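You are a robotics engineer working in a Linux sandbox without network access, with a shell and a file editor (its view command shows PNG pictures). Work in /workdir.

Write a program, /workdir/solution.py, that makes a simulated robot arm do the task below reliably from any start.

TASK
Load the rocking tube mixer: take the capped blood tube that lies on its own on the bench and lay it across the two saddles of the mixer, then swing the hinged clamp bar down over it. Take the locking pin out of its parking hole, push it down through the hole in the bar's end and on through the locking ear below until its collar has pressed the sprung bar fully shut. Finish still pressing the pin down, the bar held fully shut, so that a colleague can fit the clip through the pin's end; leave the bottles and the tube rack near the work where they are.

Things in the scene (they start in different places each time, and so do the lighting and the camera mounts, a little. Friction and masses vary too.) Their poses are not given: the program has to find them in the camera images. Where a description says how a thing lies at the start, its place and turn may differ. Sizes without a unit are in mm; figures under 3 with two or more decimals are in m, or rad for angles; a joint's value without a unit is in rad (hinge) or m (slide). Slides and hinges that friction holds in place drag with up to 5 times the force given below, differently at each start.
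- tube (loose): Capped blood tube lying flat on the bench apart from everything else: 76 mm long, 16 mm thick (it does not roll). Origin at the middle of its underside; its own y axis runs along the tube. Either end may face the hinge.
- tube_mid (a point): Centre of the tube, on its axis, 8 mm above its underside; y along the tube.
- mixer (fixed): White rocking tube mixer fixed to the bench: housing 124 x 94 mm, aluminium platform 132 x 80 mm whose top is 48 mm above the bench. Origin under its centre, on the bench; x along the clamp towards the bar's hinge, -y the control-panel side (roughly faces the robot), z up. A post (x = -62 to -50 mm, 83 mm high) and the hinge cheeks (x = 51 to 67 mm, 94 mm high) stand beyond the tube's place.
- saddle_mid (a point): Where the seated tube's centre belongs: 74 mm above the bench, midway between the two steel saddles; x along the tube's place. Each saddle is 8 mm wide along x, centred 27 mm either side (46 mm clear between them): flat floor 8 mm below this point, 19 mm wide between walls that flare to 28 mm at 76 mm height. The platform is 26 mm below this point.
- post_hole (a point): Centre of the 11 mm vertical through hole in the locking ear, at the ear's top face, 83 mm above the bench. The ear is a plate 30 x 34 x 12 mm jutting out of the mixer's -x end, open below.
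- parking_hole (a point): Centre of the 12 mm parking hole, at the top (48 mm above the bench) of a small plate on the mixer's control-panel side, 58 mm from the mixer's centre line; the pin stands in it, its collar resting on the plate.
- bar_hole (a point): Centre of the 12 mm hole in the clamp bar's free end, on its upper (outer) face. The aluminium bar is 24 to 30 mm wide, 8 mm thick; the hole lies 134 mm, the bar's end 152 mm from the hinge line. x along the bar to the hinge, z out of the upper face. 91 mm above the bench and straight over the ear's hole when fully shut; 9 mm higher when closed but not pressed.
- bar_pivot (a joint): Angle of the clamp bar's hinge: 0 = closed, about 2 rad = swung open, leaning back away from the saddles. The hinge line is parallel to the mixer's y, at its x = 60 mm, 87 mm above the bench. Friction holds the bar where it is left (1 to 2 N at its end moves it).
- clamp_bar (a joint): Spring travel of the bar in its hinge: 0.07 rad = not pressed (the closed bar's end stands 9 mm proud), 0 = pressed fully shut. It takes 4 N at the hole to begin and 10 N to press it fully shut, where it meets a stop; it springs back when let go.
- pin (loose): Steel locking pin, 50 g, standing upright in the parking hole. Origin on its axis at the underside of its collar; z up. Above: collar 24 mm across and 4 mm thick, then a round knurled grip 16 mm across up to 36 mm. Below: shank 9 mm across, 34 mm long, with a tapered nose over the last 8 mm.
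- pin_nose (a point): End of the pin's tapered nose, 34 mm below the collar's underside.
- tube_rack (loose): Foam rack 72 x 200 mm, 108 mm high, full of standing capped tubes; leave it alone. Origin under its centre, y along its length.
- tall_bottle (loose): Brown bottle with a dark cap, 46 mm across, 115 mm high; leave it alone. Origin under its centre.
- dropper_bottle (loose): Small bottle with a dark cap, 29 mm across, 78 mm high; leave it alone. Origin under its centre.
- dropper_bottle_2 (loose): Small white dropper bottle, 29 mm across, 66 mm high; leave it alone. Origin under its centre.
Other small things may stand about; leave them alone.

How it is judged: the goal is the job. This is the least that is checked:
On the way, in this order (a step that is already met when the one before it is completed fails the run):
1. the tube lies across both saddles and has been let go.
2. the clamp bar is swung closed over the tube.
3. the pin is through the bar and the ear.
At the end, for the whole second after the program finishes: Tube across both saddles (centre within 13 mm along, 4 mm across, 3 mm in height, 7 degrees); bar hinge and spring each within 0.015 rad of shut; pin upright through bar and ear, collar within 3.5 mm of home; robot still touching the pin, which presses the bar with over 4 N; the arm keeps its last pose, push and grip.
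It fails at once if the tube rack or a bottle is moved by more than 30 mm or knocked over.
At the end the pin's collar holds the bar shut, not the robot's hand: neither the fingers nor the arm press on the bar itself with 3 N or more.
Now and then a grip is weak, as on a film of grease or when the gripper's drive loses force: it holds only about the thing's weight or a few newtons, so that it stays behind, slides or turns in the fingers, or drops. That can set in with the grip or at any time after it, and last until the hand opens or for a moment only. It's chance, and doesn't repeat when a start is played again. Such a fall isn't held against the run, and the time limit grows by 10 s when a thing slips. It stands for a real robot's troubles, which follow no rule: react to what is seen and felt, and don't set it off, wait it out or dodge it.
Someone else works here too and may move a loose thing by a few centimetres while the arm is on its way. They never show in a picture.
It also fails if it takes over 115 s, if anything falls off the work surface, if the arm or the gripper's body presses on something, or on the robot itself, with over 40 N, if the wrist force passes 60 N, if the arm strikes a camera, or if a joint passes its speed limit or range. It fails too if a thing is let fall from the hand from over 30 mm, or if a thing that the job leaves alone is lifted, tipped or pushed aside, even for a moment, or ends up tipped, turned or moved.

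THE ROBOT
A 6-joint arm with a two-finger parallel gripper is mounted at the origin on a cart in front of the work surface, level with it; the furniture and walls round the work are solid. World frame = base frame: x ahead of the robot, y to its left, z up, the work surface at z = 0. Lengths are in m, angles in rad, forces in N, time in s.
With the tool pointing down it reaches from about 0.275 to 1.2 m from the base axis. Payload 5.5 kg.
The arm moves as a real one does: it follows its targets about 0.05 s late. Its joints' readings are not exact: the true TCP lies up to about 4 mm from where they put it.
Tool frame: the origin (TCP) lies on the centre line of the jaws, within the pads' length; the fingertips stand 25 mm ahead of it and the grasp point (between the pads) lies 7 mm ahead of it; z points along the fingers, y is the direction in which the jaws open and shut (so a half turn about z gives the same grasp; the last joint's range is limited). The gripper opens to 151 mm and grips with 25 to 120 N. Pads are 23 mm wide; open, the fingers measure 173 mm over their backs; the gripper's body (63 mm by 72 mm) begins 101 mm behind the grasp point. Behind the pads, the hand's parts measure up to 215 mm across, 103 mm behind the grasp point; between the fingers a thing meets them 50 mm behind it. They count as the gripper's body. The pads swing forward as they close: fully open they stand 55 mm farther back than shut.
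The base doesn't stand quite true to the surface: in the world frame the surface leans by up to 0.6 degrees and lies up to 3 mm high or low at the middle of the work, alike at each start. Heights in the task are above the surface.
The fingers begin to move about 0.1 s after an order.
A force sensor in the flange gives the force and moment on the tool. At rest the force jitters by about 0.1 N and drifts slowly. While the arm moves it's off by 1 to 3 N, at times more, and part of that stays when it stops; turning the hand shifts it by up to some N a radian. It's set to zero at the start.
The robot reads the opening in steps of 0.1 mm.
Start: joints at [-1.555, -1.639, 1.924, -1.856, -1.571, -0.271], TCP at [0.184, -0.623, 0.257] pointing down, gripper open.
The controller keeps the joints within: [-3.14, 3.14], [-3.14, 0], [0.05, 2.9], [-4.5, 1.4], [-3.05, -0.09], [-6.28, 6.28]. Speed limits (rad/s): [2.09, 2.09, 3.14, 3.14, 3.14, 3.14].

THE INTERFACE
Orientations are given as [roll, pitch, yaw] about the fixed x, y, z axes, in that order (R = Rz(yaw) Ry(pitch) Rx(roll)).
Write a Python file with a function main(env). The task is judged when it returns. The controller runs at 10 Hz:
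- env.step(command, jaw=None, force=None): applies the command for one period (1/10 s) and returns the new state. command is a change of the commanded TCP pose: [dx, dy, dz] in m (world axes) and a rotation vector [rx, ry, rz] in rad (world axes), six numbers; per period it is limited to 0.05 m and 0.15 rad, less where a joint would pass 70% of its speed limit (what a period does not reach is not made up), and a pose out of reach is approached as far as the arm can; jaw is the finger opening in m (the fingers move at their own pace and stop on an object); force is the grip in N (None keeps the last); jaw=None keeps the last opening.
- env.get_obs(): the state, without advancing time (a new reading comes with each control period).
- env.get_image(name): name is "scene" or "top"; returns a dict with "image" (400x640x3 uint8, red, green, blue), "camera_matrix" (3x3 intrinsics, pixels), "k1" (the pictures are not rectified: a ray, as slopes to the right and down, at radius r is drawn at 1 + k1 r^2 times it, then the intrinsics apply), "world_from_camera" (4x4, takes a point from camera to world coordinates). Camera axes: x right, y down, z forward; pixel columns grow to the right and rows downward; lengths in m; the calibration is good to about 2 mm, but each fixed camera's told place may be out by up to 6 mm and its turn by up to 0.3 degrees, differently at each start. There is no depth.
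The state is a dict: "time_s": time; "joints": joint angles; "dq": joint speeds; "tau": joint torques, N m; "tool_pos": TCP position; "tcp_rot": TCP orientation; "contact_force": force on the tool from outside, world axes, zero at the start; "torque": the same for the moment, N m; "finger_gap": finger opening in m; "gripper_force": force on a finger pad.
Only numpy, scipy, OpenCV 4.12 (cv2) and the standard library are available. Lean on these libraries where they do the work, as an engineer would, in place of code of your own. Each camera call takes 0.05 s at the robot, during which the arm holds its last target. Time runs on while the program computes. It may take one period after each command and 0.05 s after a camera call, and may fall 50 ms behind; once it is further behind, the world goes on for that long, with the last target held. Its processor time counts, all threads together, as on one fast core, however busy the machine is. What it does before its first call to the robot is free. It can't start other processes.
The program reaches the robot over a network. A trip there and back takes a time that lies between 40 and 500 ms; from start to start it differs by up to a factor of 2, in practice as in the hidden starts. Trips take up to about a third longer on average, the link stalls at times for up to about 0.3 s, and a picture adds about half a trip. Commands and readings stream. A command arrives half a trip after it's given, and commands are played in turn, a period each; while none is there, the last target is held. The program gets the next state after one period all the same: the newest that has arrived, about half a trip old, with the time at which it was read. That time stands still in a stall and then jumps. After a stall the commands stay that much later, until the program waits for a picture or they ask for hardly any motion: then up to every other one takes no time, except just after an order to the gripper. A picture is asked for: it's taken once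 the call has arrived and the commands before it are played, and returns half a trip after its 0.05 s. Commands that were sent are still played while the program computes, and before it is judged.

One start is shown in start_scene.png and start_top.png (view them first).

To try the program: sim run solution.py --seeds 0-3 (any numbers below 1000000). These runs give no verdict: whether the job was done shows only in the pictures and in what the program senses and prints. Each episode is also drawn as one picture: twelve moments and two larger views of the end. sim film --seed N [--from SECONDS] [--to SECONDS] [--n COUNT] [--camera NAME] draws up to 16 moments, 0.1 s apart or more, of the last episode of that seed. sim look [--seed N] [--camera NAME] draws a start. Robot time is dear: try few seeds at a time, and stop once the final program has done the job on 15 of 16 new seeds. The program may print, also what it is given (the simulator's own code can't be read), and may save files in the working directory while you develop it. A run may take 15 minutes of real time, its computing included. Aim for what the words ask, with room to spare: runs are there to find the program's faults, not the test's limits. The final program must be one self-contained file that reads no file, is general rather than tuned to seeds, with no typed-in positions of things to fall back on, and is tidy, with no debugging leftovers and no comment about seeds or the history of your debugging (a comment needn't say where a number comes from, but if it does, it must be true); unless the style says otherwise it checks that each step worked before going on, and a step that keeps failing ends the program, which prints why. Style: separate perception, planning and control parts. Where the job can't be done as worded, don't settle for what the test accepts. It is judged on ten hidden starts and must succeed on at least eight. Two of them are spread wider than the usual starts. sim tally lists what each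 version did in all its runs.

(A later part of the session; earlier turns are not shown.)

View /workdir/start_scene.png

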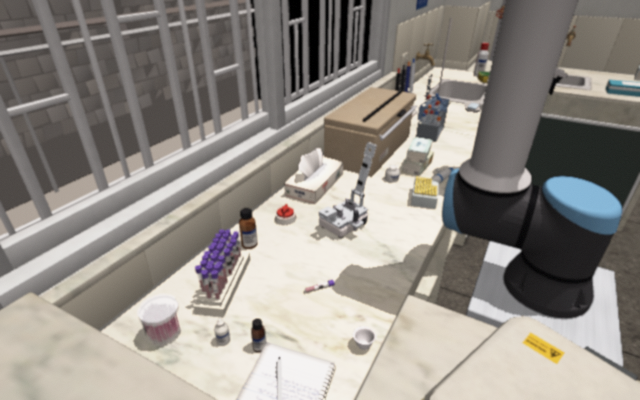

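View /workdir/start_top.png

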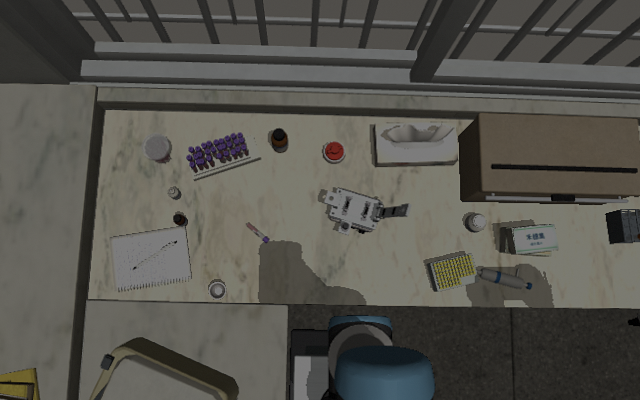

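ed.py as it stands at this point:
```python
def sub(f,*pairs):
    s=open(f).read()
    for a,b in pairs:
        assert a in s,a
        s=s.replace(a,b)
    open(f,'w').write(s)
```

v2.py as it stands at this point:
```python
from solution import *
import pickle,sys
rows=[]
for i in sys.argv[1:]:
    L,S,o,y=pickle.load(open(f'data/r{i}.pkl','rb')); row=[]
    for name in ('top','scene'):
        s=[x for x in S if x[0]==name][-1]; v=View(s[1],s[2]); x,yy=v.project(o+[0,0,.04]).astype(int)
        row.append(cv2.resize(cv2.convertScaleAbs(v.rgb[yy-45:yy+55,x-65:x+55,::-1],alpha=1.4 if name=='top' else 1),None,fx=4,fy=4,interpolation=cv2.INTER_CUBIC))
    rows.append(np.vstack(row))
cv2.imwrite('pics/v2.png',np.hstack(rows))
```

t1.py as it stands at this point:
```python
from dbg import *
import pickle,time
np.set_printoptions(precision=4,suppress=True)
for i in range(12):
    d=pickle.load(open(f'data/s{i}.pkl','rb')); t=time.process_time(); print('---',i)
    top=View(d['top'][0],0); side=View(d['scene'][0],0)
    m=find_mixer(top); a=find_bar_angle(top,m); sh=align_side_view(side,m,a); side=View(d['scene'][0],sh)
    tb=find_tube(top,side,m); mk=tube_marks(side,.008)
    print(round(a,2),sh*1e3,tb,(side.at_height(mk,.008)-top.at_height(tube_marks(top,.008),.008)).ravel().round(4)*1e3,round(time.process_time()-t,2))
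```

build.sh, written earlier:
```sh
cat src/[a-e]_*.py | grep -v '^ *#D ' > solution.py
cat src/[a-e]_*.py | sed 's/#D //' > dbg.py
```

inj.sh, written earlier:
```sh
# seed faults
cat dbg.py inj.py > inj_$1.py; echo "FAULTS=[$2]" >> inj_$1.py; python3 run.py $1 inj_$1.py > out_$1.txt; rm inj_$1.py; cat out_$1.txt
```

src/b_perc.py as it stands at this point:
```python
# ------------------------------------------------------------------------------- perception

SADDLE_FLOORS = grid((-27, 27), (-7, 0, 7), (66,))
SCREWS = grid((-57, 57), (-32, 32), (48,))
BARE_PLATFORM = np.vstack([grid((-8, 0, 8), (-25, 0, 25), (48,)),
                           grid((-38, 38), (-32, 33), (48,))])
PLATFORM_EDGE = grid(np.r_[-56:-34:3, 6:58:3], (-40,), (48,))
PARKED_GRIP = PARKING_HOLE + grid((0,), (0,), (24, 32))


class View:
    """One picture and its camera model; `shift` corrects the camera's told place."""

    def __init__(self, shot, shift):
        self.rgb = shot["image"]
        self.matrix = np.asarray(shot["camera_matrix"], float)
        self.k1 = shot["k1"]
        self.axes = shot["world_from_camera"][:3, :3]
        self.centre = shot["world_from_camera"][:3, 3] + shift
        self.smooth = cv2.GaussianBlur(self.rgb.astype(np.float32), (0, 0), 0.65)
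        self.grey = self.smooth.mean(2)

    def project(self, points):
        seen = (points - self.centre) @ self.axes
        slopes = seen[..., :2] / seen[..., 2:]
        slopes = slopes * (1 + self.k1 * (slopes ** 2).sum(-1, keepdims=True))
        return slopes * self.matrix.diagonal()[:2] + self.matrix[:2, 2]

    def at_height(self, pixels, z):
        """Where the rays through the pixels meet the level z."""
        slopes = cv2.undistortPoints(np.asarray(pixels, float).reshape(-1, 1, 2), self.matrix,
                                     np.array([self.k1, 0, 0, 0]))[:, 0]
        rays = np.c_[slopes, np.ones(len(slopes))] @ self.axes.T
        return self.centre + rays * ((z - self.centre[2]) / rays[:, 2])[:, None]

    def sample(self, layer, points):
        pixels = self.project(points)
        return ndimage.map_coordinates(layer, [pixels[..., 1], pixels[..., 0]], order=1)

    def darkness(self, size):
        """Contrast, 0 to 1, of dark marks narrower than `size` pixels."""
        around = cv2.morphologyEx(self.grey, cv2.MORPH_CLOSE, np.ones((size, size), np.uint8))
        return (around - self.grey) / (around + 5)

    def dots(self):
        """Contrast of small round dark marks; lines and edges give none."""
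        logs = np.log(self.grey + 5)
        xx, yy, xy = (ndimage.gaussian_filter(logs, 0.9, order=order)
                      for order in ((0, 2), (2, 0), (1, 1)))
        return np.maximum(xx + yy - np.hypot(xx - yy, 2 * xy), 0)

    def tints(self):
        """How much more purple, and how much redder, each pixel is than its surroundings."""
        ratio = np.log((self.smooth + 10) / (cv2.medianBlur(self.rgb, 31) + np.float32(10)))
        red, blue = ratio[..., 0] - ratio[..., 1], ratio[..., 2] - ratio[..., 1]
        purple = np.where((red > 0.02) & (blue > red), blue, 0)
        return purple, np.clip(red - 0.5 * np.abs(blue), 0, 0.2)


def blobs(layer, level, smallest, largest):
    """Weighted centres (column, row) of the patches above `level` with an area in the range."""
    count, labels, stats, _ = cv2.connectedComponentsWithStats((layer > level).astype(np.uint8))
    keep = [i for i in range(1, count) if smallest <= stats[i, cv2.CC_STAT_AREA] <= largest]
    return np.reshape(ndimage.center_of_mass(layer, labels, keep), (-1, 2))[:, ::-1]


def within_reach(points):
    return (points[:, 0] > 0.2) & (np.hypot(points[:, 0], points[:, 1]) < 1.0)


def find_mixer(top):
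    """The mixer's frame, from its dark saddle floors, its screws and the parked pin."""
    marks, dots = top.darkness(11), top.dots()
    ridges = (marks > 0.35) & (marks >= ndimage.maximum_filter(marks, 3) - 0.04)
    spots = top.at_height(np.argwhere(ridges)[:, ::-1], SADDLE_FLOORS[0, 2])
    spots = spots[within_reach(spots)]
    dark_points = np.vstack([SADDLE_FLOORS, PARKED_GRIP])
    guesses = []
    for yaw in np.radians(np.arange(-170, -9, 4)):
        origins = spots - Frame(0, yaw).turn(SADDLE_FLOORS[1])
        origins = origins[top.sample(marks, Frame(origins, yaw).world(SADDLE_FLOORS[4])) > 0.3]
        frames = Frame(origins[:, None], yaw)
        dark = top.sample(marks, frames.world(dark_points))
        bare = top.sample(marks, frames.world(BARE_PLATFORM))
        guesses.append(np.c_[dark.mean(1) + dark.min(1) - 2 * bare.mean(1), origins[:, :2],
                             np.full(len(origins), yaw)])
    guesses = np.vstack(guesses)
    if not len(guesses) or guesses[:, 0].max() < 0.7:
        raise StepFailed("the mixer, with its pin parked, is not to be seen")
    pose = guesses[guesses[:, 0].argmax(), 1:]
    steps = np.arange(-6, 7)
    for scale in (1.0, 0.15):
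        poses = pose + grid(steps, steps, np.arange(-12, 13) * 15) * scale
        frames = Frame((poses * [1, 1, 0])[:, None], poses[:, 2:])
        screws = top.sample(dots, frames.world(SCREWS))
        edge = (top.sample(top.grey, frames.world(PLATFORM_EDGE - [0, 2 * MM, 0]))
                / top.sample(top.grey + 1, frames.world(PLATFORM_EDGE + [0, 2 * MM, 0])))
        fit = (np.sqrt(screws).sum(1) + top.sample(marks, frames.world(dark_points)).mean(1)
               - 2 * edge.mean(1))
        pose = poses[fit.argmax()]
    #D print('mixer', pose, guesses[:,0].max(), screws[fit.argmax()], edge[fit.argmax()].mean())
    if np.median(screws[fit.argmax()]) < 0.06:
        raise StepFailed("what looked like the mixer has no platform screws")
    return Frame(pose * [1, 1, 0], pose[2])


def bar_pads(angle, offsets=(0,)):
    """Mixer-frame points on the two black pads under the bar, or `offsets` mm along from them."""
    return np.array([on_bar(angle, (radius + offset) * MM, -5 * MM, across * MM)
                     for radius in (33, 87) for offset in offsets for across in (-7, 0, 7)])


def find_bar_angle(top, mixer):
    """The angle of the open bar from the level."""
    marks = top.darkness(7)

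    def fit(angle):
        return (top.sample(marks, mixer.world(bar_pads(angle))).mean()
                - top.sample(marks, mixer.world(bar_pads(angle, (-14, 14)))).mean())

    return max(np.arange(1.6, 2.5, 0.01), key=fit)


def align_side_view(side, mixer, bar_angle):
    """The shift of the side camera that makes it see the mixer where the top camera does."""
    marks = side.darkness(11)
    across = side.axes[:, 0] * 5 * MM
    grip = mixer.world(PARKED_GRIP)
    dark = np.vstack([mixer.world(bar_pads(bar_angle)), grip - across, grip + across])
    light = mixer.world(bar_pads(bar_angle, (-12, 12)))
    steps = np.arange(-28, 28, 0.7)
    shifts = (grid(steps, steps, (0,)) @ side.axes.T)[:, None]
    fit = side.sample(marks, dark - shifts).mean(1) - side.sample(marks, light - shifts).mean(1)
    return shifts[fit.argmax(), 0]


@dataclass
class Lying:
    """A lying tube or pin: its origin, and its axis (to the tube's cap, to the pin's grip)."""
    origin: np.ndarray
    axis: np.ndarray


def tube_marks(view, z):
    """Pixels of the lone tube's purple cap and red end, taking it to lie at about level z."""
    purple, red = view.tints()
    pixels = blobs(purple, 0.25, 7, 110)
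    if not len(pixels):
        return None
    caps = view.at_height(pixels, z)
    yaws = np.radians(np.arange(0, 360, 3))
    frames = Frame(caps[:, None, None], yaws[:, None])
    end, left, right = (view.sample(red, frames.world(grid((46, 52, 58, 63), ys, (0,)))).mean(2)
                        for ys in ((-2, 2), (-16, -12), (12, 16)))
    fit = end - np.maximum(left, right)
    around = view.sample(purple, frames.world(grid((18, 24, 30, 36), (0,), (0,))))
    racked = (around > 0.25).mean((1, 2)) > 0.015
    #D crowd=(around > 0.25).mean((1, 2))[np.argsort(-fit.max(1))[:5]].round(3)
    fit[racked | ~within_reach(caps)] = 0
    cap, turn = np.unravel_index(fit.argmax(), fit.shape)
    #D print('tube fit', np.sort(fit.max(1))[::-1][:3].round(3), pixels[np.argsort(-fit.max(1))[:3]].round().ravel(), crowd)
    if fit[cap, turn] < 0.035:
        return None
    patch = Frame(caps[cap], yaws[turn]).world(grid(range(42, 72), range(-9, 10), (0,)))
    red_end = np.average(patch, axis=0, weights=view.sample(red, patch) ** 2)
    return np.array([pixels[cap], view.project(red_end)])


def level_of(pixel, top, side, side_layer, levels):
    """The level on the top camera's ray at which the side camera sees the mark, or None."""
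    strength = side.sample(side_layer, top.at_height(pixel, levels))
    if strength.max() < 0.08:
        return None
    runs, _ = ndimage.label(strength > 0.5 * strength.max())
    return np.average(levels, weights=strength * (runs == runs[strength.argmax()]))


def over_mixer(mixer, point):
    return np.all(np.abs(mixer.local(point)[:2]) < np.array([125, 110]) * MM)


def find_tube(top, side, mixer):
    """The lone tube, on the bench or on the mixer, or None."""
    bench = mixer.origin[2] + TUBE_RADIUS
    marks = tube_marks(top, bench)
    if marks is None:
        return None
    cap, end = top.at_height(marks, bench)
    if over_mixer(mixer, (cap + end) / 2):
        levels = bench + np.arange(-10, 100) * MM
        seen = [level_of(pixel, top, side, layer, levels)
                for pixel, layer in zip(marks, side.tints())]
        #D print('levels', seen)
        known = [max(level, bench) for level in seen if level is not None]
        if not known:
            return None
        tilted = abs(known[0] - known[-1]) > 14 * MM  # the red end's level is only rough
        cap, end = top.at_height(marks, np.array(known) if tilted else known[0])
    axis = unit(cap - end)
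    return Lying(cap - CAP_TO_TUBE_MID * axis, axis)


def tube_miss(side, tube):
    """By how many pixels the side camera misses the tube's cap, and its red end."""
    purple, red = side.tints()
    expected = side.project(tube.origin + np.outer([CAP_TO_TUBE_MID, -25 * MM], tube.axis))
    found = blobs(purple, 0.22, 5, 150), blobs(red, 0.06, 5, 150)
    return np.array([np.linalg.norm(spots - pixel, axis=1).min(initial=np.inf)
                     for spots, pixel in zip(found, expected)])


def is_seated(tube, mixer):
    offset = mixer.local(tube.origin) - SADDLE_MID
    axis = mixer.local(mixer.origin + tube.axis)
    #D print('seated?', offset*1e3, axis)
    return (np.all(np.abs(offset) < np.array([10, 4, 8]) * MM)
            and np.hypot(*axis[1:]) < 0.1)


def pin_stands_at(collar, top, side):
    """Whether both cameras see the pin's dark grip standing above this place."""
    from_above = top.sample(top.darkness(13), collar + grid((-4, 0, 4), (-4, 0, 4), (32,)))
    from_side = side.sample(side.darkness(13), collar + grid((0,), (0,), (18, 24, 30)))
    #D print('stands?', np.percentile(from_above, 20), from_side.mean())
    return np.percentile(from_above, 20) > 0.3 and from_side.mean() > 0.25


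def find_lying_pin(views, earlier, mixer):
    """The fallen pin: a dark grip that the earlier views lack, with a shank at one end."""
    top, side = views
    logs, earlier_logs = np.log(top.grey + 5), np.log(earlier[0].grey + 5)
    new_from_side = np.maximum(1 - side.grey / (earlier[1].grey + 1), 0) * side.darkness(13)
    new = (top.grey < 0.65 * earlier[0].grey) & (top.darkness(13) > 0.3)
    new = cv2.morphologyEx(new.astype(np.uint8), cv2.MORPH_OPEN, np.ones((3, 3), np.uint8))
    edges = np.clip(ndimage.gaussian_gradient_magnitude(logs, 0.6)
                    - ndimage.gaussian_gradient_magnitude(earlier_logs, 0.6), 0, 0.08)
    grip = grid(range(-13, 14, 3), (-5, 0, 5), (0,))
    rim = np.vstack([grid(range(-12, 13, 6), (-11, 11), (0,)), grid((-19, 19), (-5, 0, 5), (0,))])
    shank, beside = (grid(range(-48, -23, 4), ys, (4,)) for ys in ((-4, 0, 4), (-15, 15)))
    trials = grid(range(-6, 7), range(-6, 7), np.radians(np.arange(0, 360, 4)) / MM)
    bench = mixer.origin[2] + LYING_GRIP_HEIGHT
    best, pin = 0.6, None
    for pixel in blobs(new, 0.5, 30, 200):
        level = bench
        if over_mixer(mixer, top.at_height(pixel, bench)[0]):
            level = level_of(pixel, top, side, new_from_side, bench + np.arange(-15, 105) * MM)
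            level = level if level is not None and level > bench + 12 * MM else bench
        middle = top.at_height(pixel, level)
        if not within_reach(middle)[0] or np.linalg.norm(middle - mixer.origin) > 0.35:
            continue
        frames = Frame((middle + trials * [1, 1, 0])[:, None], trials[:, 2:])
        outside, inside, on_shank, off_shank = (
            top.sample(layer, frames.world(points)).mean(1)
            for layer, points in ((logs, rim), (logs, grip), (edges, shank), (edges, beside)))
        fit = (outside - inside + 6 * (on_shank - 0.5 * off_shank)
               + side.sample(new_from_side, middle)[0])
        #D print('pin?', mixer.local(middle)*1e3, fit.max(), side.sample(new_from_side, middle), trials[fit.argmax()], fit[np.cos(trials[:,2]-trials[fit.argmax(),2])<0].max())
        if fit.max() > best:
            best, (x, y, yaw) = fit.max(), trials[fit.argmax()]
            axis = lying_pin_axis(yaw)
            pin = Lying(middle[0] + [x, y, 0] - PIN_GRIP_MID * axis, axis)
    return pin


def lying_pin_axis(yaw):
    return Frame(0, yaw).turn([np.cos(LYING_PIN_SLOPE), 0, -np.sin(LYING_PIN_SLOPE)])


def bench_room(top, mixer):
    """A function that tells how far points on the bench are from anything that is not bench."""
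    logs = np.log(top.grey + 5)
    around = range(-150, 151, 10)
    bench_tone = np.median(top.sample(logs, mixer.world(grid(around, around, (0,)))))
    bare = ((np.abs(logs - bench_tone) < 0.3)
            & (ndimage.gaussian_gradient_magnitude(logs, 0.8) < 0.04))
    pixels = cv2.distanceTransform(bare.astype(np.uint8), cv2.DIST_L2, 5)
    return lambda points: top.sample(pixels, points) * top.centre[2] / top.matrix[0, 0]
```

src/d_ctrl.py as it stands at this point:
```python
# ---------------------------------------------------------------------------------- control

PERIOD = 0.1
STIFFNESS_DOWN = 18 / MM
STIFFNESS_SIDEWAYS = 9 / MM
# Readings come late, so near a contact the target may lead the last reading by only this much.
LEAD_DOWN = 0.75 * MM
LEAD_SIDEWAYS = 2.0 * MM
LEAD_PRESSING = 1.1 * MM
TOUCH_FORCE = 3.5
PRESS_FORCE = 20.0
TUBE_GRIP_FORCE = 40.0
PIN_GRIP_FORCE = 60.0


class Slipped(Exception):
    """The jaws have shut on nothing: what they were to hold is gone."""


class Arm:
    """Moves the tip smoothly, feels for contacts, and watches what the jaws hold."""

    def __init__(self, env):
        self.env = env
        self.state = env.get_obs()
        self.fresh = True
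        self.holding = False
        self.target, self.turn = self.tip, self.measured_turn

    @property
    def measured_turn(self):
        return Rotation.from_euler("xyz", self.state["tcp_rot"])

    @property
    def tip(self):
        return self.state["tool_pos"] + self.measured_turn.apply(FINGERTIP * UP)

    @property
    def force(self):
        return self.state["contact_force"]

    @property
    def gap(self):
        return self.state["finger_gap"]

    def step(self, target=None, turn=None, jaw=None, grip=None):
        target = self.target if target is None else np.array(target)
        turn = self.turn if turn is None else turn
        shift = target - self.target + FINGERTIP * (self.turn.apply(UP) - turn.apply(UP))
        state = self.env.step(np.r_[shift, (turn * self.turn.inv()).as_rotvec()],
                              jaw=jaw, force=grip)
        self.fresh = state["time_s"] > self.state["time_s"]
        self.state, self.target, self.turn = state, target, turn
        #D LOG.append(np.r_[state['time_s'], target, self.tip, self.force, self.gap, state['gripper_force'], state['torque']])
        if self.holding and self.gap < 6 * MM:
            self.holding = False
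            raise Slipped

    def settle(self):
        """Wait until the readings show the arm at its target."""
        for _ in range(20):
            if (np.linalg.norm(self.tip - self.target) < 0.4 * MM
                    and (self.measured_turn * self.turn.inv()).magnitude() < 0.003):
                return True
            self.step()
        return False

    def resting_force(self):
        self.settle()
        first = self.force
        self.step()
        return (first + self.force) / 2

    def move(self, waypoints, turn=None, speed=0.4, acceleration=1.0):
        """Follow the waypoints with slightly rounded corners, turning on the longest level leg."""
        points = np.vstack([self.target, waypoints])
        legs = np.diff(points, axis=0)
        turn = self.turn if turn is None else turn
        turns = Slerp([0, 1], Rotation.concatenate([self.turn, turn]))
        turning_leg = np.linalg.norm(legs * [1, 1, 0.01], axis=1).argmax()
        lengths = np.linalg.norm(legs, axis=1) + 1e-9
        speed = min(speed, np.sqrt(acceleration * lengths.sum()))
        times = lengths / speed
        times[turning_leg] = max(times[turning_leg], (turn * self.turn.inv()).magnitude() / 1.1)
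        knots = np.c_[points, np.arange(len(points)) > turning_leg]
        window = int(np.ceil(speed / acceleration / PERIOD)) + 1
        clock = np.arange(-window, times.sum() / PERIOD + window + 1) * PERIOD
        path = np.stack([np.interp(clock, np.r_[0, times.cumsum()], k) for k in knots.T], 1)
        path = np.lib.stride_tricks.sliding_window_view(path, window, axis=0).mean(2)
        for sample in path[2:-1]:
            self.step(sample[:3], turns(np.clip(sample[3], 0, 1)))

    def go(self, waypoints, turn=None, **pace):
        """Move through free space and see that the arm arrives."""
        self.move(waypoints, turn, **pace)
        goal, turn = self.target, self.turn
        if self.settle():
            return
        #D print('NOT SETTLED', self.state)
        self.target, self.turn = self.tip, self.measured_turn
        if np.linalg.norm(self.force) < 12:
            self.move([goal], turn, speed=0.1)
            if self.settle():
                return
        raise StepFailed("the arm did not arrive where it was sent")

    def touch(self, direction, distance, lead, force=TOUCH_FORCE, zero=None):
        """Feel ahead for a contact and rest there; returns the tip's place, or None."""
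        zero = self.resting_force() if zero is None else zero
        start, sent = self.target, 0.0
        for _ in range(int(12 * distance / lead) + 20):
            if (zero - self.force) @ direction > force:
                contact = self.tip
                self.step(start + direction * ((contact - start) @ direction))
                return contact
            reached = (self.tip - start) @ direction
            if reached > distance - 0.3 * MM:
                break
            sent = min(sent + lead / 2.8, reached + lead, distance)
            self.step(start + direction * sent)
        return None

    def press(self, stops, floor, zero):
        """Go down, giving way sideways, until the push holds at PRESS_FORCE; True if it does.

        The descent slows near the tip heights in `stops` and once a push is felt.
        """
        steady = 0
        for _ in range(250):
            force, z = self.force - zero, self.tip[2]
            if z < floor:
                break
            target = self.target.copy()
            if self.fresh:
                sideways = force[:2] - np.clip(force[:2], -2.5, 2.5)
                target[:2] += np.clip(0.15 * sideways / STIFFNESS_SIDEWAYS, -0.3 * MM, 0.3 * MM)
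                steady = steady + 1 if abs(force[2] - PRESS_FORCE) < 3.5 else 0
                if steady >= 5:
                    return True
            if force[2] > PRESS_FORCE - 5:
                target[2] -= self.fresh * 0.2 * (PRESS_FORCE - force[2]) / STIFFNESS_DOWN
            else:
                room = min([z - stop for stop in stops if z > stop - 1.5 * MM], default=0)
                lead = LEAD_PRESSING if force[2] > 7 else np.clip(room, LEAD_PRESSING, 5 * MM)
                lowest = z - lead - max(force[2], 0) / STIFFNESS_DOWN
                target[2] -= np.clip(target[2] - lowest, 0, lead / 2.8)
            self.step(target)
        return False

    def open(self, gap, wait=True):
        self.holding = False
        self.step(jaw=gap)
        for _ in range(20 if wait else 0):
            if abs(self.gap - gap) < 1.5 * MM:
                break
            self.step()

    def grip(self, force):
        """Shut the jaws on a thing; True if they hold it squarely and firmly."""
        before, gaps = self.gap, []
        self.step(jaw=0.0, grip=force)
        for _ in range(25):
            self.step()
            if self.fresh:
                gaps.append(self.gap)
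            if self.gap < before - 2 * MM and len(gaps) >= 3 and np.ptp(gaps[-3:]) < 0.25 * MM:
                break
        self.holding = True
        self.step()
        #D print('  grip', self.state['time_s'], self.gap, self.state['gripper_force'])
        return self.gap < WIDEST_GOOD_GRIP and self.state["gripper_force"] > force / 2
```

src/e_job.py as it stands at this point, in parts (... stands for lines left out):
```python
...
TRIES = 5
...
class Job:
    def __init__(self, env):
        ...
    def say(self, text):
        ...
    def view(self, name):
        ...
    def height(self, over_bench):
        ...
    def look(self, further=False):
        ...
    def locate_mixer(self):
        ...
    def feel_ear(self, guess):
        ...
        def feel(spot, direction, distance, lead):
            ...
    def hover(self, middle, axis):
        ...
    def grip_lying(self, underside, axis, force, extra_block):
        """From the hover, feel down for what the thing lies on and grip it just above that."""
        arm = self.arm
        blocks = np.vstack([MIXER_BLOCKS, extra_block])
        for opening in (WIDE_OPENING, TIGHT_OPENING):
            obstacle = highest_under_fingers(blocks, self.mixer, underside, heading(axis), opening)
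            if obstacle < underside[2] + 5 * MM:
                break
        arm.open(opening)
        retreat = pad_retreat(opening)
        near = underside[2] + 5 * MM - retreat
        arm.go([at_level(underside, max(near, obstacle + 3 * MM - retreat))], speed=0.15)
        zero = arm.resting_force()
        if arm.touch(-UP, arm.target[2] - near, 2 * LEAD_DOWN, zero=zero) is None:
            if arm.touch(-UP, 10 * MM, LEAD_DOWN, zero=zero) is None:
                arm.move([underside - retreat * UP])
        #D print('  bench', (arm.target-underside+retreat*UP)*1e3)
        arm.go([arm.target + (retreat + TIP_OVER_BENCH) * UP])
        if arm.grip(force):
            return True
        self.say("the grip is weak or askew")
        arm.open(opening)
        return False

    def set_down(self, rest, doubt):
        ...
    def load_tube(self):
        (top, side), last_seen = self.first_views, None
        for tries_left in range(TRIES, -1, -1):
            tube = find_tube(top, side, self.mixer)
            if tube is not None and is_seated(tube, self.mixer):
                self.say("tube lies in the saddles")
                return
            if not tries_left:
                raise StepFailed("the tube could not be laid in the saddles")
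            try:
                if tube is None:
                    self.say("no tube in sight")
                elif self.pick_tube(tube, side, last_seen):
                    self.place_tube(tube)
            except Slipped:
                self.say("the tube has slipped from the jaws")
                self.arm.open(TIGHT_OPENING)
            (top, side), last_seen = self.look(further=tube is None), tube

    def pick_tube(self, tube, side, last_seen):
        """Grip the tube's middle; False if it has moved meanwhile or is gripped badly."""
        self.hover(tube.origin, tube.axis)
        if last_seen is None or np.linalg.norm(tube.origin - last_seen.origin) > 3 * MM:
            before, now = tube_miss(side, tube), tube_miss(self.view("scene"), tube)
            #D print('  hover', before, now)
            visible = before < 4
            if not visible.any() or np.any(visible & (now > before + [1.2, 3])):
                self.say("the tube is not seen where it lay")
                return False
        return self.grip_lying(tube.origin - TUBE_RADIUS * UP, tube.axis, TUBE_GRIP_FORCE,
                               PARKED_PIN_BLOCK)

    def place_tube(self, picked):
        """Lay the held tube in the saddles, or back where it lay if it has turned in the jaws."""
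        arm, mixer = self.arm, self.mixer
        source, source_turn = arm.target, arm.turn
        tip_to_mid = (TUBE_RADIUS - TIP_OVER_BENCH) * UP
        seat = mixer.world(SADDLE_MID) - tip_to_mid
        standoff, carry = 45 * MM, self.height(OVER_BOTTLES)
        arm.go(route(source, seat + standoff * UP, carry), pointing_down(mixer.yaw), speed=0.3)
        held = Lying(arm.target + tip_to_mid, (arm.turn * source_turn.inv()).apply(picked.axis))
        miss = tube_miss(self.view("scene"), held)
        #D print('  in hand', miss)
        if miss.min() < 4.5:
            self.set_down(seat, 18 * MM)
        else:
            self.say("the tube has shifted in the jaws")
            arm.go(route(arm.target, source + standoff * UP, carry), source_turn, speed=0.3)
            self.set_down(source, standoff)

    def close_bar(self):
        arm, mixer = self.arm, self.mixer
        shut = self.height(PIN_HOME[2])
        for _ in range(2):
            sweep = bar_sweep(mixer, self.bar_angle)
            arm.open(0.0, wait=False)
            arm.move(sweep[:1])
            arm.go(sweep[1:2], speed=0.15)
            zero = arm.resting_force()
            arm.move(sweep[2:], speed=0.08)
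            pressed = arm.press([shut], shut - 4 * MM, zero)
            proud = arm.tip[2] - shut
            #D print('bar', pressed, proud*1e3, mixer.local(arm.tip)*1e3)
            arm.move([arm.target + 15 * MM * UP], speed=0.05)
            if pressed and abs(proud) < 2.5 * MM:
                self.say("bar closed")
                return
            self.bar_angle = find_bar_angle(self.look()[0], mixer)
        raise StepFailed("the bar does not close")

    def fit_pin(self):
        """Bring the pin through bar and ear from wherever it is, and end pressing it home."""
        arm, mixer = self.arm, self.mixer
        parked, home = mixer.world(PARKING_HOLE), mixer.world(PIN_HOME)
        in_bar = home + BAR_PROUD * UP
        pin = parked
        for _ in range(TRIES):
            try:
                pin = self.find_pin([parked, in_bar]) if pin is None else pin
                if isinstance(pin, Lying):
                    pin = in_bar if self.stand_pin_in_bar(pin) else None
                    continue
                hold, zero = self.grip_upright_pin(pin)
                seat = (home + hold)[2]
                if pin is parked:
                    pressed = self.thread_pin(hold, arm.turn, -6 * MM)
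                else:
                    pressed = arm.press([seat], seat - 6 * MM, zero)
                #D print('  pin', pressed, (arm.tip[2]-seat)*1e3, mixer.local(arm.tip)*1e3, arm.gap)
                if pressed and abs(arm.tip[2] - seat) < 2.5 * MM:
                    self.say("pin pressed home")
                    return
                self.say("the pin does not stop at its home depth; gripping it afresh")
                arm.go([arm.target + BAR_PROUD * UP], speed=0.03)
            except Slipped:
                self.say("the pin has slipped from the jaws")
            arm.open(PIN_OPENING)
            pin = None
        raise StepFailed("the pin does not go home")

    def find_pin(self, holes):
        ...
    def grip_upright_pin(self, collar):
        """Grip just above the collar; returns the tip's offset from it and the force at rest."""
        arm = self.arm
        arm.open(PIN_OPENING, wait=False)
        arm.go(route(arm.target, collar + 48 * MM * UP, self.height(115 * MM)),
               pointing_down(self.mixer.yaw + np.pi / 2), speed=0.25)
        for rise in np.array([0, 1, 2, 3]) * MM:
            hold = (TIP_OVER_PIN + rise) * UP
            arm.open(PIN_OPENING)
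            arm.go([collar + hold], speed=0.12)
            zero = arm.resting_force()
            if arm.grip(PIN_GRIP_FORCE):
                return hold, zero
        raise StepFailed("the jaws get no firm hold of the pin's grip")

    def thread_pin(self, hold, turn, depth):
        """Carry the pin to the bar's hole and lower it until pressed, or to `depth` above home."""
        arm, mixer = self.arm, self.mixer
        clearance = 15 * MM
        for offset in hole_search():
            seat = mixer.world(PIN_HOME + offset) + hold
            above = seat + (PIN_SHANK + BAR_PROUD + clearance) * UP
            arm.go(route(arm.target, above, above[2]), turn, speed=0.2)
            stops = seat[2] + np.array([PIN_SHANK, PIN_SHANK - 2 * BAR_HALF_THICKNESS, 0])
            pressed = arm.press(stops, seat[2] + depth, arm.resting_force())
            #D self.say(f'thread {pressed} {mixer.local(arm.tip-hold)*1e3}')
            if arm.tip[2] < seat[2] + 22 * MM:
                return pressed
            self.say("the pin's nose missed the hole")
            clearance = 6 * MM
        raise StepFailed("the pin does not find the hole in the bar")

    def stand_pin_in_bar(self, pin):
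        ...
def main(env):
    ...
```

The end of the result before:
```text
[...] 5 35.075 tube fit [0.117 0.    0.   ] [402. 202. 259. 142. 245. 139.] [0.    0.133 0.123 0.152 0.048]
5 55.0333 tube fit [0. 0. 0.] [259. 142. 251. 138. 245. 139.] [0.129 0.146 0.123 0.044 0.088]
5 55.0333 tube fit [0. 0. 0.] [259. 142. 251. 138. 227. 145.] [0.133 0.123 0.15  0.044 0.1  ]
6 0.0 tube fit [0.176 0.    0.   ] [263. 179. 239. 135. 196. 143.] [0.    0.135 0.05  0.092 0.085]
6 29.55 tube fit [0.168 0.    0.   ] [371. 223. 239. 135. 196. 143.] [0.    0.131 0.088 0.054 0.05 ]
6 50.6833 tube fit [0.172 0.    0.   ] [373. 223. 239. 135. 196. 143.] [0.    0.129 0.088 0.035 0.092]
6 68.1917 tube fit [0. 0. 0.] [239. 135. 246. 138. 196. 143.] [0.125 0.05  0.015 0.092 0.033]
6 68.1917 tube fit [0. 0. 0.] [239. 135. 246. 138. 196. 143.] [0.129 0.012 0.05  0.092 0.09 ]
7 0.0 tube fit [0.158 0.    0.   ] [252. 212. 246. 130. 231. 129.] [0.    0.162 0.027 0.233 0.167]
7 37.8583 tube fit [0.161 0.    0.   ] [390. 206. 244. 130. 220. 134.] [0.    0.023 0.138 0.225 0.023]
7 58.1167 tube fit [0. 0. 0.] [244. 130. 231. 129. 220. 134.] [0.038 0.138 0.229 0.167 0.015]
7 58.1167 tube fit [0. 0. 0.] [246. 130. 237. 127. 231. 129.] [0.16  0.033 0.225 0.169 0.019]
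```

```bash
cd /workdir; python3 - <<'E'
from ed import sub
sub('src/b_perc.py',("""        if not within_reach(middle)[0] or np.linalg.norm(middle - mixer.origin) > 0.35:
""","""        confirmed = side.sample(new_from_side, middle)[0]
        if confirmed < 0.12 or not within_reach(middle)[0]:
"""),("""        fit = (outside - inside + 6 * (on_shank - 0.5 * off_shank)
               + side.sample(new_from_side, middle)[0])""","""        fit = outside - inside + 6 * (on_shank - 0.5 * off_shank) + confirmed"""),("best, pin = 0.6","best, pin = 1.0"))
E
sh build.sh; sed -i 's/; cat out_$1.txt/; grep -v "tube fit\\|levels\\|^ *mixer \\[" out_$1.txt/' inj.sh
sh inj.sh 8 "('pin',lambda p:p[1]>-50)" &
sh inj.sh 9 "('pin',lambda p:p[1]>-57.5)" &
sh inj.sh 10 "('tube',lambda p:np.hypot(p[0],p[1])<75),('pin',lambda p:p[1]>-2 and p[2]<150)" & wait; python3 v2.py 8 9 10
```

View /workdir/pics/v2.png

```text
seed 8: ran (76.4 s, 0.17 s of it while the program computed)
  peaks (forces smoothed over 0.04 s; joint_speed as a share of its limit): {'wrist_N': 34.2, 'joint_speed': 0.49}; upsets: ['tube was moved 16 mm at 3.8 s']
  printed:
    corr [0.492 1.974 3.651] guess [2.878 0.662 1.477] bar 1.9700000000000004
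     15.0 s  mixer located
    seated? [-186.777  -69.02   -66.   ] [-0.988 -0.152  0.   ]
      hover [0.845 1.409] [ 5.73  89.368]
     17.0 s  the tube is not seen where it lay
    seated? [-197.359  -57.479  -66.   ] [-0.989 -0.151  0.   ]
      hover [0.981 1.433] [ 0.709 86.175]
     22.5 s  the tube is not seen where it lay
    seated? [-197.353  -57.467  -66.   ] [-0.988 -0.151  0.   ]
      bench [ 0.    -0.    -0.566]
      grip 33.7667 0.01498 0.3920662449672818
     33.8 s  the grip is weak or askew
    seated? [-197.156  -58.297  -66.   ] [-0.99  -0.143  0.   ]
      bench [ 0.    -0.    -0.576]
      grip 44.8167 0.012091 40.502257347106934
      in hand [0.876 3.015]
     52.1 s  landed [0.    0.    0.359]
    seated? [ 0.458 -1.597  4.949] [-1.     0.009  0.   ]
     54.2 s  tube lies in the saddles
    bar True -0.7649094740158624 [-46.984   1.829  90.235]
     62.6 s  bar closed
      grip 66.85 0.012626 59.969211705049474
    INJECT pin 67.55 [-28.787 -44.447 152.367]
     68.3 s  the pin has slipped from the jaws
    stands? 0.06471186 0.23946653
    stands? 0.021696357 0.07147027
    stands? 0.050267473 0.24853568
    stands? 0.022257866 0.026178151
     73.1 s  stopped: the dropped pin is nowhere to be seen
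    end [-0.013  0.246 -0.375] 0.031993
seed 8 drawn, picture: /workdir/pics/film_23_8.png
1 run
seed 10: ran (75.68 s, 0.13 s of it while the program computed)
  peaks (forces smoothed over 0.04 s; joint_speed as a share of its limit): {'wrist_N': 27.61, 'joint_speed': 0.43}
  printed:
    corr [-0.864 -4.128  3.597] guess [-0.3   -0.181  0.004] bar 2.130000000000001
     16.1 s  mixer located
    seated? [-242.215  -45.701  -66.   ] [-0.933 -0.36   0.   ]
      hover [0.681 0.23 ] [0.263 0.409]
      bench [ 0.     0.    -0.814]
      grip 24.0333 0.012091 40.434191823005676
    INJECT tube 25.2333 [-69.575 -13.127 140.   ]
     26.0 s  the tube has slipped from the jaws
    seated? [-11.648  -6.089  12.429] [-0.884  0.468  0.   ]
      hover [0.042 7.236] [0.072 7.371]
      bench [0. 0. 0.]
      grip 39.4333 0.009951 39.51440667631687
      in hand [ 1.497 28.718]
     42.6 s  the tube has slipped from the jaws
    seated? [ 1.185 -1.551  3.54 ] [-1.    -0.012  0.   ]
     44.8 s  tube lies in the saddles
    bar True -0.631307838169462 [-47.008   1.351  90.369]
     54.5 s  bar closed
      grip 58.7167 0.012626 59.91759683654777
    INJECT pin 60.4167 [-74.     -0.    149.129]
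     61.2 s  the pin has slipped from the jaws
    stands? 0.0351232 0.0022010603
    stands? 0.25929725 0.6004102
    stands? 0.057060786 0.24524029
    stands? 0.5520269 0.62508607
      grip 71.25 0.012626 60.591536783769016
      pin True -0.6618617790852682 [-73.45    1.042  94.038] 0.012626
     73.0 s  pin pressed home
    end [-3.181  0.544 22.164] 0.012626
seed 10 drawn, picture: /workdir/pics/film_24_10.png
1 run
seed 9: ran (111.82 s, 0.57 s of it while the program computed)
  peaks (forces smoothed over 0.04 s; joint_speed as a share of its limit): {'wrist_N': 33.28, 'joint_speed': 0.51}; upsets: ['tube was moved 22 mm at 20.9 s']
  printed:
    corr [-7.036 -2.596  3.54 ] guess [-5.224 -1.233 -2.179] bar 2.0100000000000007
     19.3 s  mixer located
    seated? [-321.769 -128.449  -66.   ] [-0.891 -0.454  0.   ]
      hover [0.925 0.877] [9.751 9.222]
     21.8 s  the tube is not seen where it lay
    seated? [-309.546 -146.774  -66.   ] [-0.892 -0.451  0.   ]
      hover [0.861 0.711] [0.691 0.659]
      bench [ 0.     0.    -0.391]
      grip 35.725 0.012091 40.6972861289978
      in hand [ 1.611 40.539]
     45.9 s  landed [0.    0.    0.124]
    seated? [ 0.464 -1.301  3.978] [-1.    0.03  0.  ]
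     48.2 s  tube lies in the saddles
    bar True -0.8266815487278367 [-46.866   1.53   90.173]
     58.3 s  bar closed
      grip 62.825 0.012519 60.000724408321275
    INJECT pin 63.4167 [-19.516 -53.56  145.367]
     64.3 s  the pin has slipped from the jaws
    stands? 0.10144317 0.40425077
    stands? 0.03620571 0.027238542
    pin? [[  0.616 -12.486  53.206]] 0.6717465 [0.245] [0.001 0.005 4.468] 0.628216
    pin? [[ 42.716 -12.768  46.192]] 0.8352649 [0.229] [0.    0.006 4.887] 0.6834519
    pin? [[-117.816 -136.415   10.   ]] 1.8086392 [0.569] [0.001 0.001 1.117] 1.4550372
    regrip [(np.float64(-0.009926137731645596), Frame(origin=array([ 0.367, -0.005,  0.004]), yaw=-1.5707963267948966)), (np.float64(0.0143), Frame(origin=array([0.497, 0.185, 0.004]), yaw=1.5707963267948966))]
      bench [ 0.    0.   -1.24]
      grip 78.5667 0.010379 61.25689119100571
     84.0 s  landed [ 0.    -0.     0.877]
      lean touch [-5.    -0.     8.933] 0.00914068135337195
      grip 91.5583 0.009416 62.365786135196686
    101.0 s  thread False [-74.194  -0.858 102.735]
    102.2 s  pin stood up in the bar
      grip 106.5667 0.012626 60.909091686297074
      pin True -0.6505796905022787 [-73.743   1.086  94.049] 0.012626
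    108.9 s  pin pressed home
    end [-5.915  2.432 19.655] 0.012626
seed 9 drawn, picture: /workdir/pics/film_25_9.png
1 run
```

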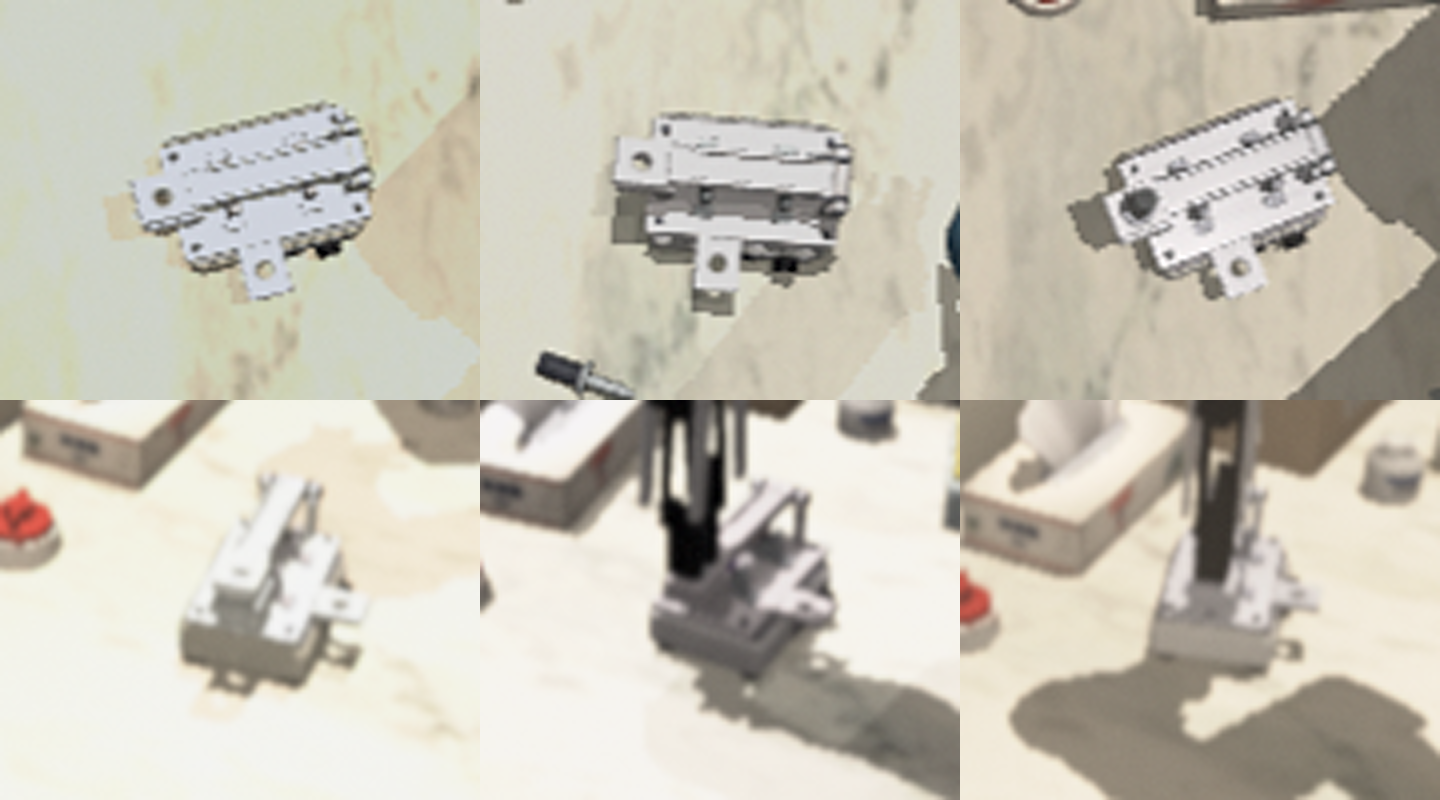

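```bash
cd /workdir; sim film --seed 8 --from 67.9 --to 70.5 --n 12 --camera scene; cp $(ls -t pics/film*|head -1) pics/last.png; python3 - <<'E'
import pickle,cv2,numpy as np
L,S,o,y=pickle.load(open('data/r8.pkl','rb'))
print([(s[0],s[3]) for s in S])
a=np.hstack([[x for x in S if x[0]==n][-1][1]['image'] for n in('top','scene')])
sc=[x for x in S if x[0]=='scene']
b=np.hstack([cv2.resize(sc[k][1]['image'][220:320,280:440],None,fx=4,fy=4) for k in (2,3)])
cv2.imwrite('pics/v2.png',np.vstack([a,b])[...,::-1])
E
```

View /workdir/pics/v2.png

View /workdir/pics/last.png

```text
picture: /workdir/pics/part_0_8.png
[('top', 0.0), ('scene', 0.0), ('scene', 17.0), ('top', 19.4083), ('scene', 19.4083), ('scene', 22.525), ('top', 24.9417), ('scene', 24.9417), ('top', 36.5667), ('scene', 36.5667), ('scene', 46.7167), ('top', 54.2333), ('scene', 54.2333), ('top', 71.25), ('scene', 71.25), ('top', 73.075), ('scene', 73.075), ('scene', 74.7)]
```

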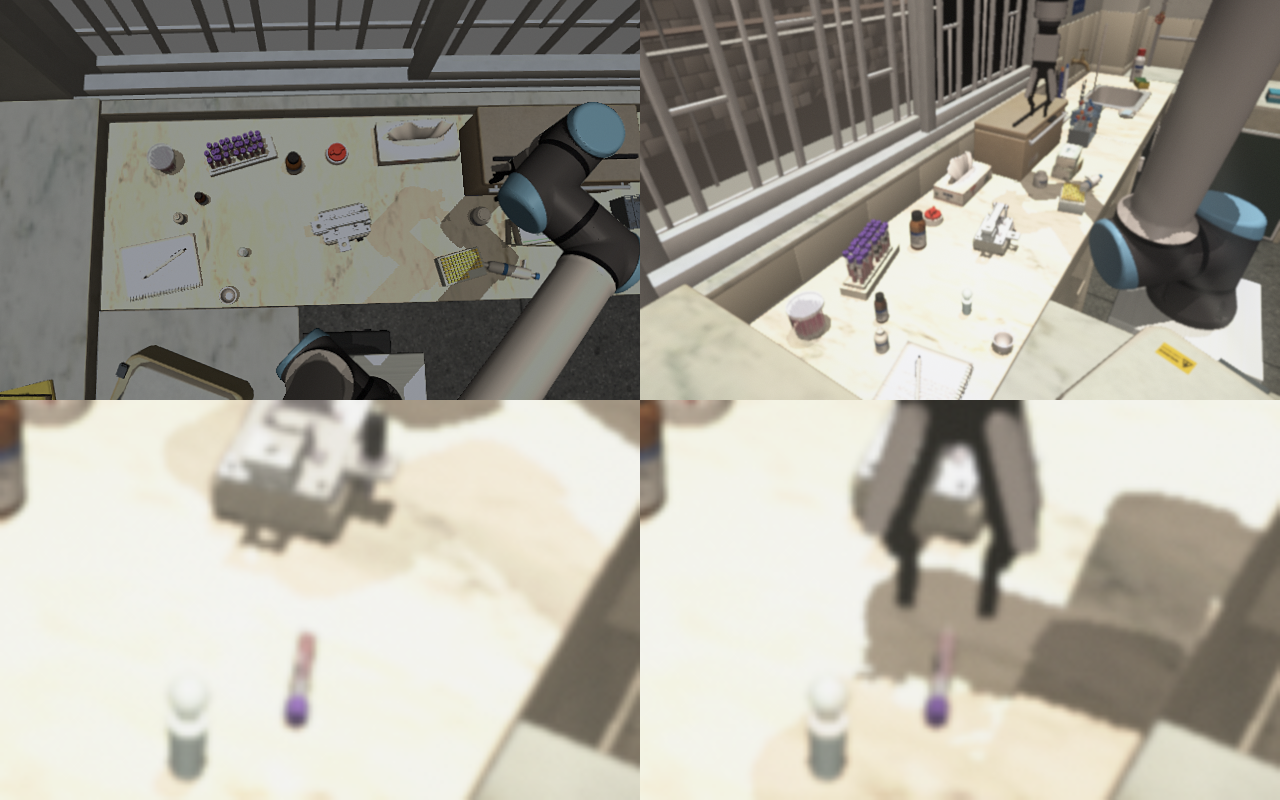

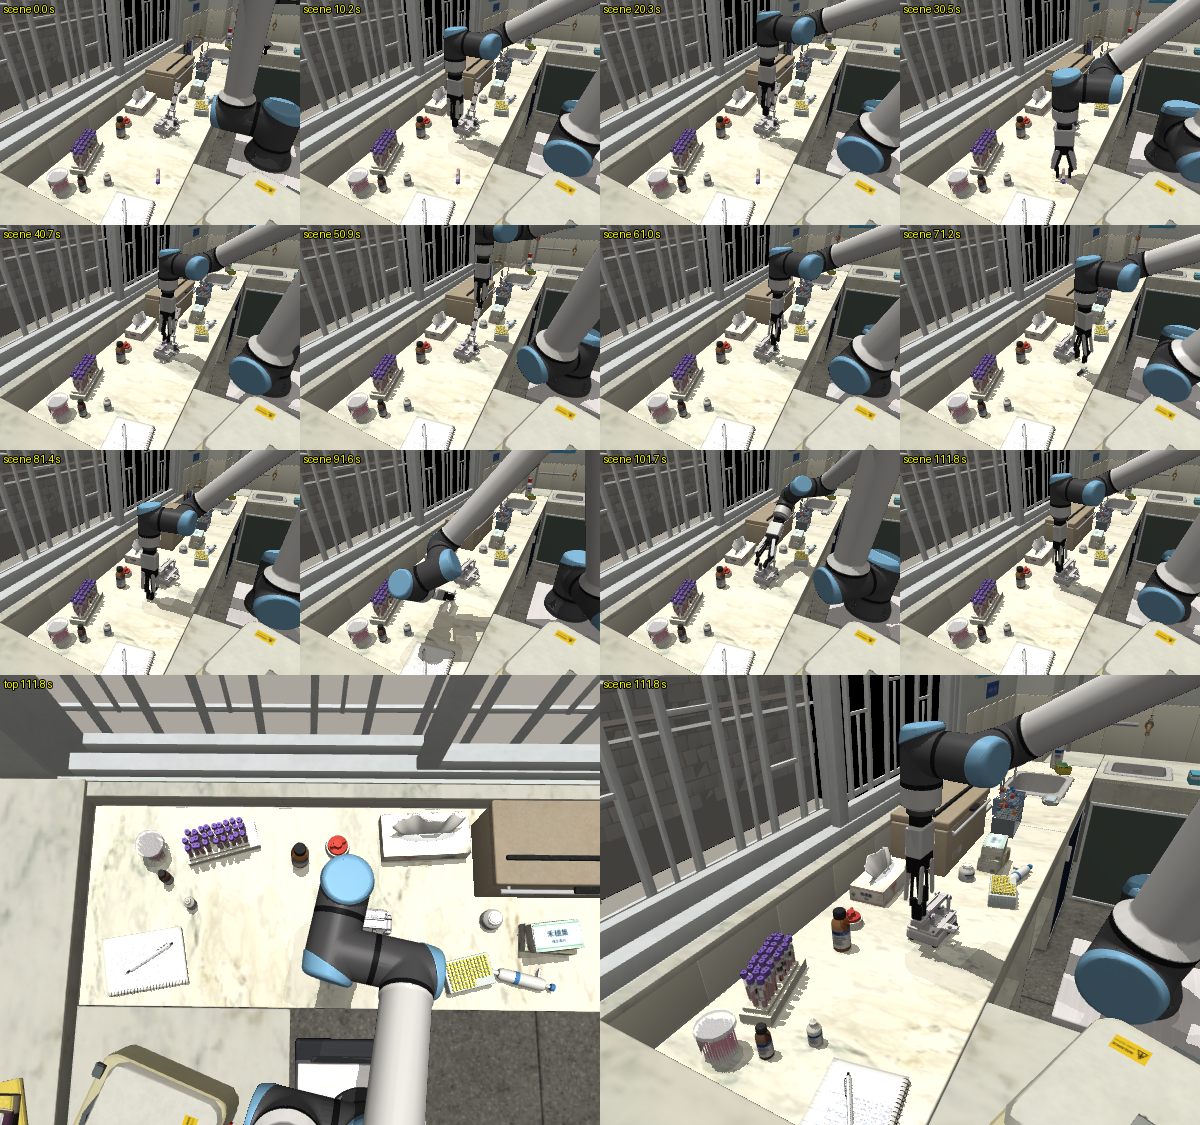

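```bash
cd /workdir; python3 - <<'E'
from ed import sub
sub('src/b_perc.py',("    grip = mixer.world(PARKED_GRIP)\n","    grip = mixer.world(PARKING_HOLE + grid((0,), (0,), (14, 26)))\n"),
("> 0.3 and from_side.mean() > 0.25","> 0.17 and from_side.mean() > 0.35"))
sub('src/d_ctrl.py',("""        self.holding = False
        self.target, self.turn = self.tip""","""        self.holding = False
        self.grip_force = self.grip_gap = 0.0
        self.target, self.turn = self.tip"""),
("""    def step(self, target""","""    @property
    def firm(self):
        \"\"\"Whether the pads press as ordered and the thing has not slid towards their ends.\"\"\"
        return (self.state["gripper_force"] > self.grip_force / 2
                and abs(self.gap - self.grip_gap) < 0.8 * MM)

    def step(self, target"""),
("        self.holding = True\n","        self.holding, self.grip_force, self.grip_gap = True, force, self.gap\n"),
('self.state["gripper_force"] > force / 2\n','self.firm\n'))
sub('src/e_job.py',("""        if arm.grip(force):
            return True
        self.say("the grip is weak or askew")
        arm.open(opening)
""","""        for _ in range(2):
            if arm.grip(force):
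                return True
            self.say("the grip is weak or askew")
            arm.open(opening)
"""),("arm.move([underside - retreat * UP])","arm.move([underside - (retreat + 3 * MM) * UP])"),
("""            visible = before < 4
            if not visible.any() or np.any(visible & (now > before + [1.2, 3])):
""","""            mark = 0 if before[0] < 4 else 1
            if before[mark] >= 4 or now[mark] > before[mark] + 1.2:
"""),
("""        miss = tube_miss(self.view("scene"), held)
        #D print('  in hand', miss)
        if miss.min() < 4.5:
            self.set_down(seat, 18 * MM)
""","""        cap_miss, end_miss = tube_miss(self.view("scene"), held)
        #D print('  in hand', cap_miss, end_miss, arm.firm)
        if min(cap_miss, end_miss) < 4.5:
            self.set_down(seat, (14 if arm.firm else 24) * MM)
        elif cap_miss > 25:  # hidden by the fingers: feel all the way down
            self.set_down(seat, standoff)
"""),
("""                if pin is parked:
                    pressed = self.thread_pin(hold, arm.turn, -6 * MM)
                else:
                    pressed = arm.press([seat], seat - 6 * MM, zero)
""","""                if pin is in_bar:
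                    pressed = arm.press([seat], seat - 6 * MM, zero)
                elif self.draw_pin():
                    pressed = self.thread_pin(hold, arm.turn, -6 * MM)
                else:
                    continue
"""),
("""                if pressed and abs(arm.tip[2] - seat) < 2.5 * MM:
                    self.say("pin pressed home")
""","""                proud = arm.tip[2] - seat
                if pressed and abs(proud) < 2.5 * MM:
                    self.say(f"pin pressed home with {arm.force[2]:.0f} N, "
                             f"{proud / MM:+.1f} mm from the expected height")
"""),
("""    def thread_pin(""","""    def draw_pin(self):
        \"\"\"Lift the pin half out of the parking hole; put it back if it is not held firmly.\"\"\"
        arm = self.arm
        rest, lift = arm.target, 20 * MM
        arm.go([rest + lift * UP], speed=0.04)
        if arm.firm:
            return True
        self.say("the hold on the pin has weakened")
        self.set_down(rest, lift)
        return False

    def thread_pin("""),
("""                return hold, zero
""","""                return hold, zero
            self.say("the grip on the pin is weak or on its collar")
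"""),
("""                self.say("tube lies in the saddles")
""","""                along, across, _ = self.mixer.local(tube.origin) / MM
                self.say(f"tube lies in the saddles, {along:+.1f} mm along, {across:+.1f} across")
"""))
E
sh build.sh; python3 t1.py | grep Lying | sed 's/Lying.*))//'
```

```text
2.01 [11.3841  3.6602  3.2961]  [ 4.4 -3.5  0.   3.2 -2.4  0. ] 0.34
1.98 [-3.407  -1.0588 -1.2171]  [ 2.4 -4.6  0.   3.3 -3.2  0. ] 0.26
1.96 [ 6.4397 -3.0751  8.7729]  [ 1.6 -3.6  0.   5.3 -2.7  0. ] 0.26
2.02 [-2.2316 -1.7255  0.6103]  [ 1.8 -1.4  0.   0.6 -0.4  0. ] 0.24
1.92 [-4.6141 -0.3246 -2.9146]  [ 0.8 -2.2  0.   3.6 -1.1  0. ] 0.24
2.09 [-5.545  -1.4867 -2.4986]  [-0.1 -1.4  0.   1.2  0.3  0. ] 0.25
1.98 [-4.035  -1.2802 -1.296 ]  [ 1.8 -2.8  0.   2.5 -0.7  0. ] 0.24
1.98 [8.2122 0.9228 5.5397]  [ 4.6 -2.6  0.   5.5 -1.8 -0. ] 0.24
1.97 [-5.9509 -1.0072 -3.5457]  [ 0.2 -1.8  0.   0.1 -0.1  0. ] 0.24
2.01 [10.4489  2.4669  4.3584]  [ 1.6 -1.5  0.   1.8 -2.3  0. ] 0.27
2.13 [ 0.5997  0.361  -0.0089]  [ 0.8 -1.3  0.   1.7 -2.1  0. ] 0.24
1.92 [-3.4211 -1.112  -1.1269]  [ 1.5 -3.7  0.   0.8 -2.5  0. ] 0.28
```

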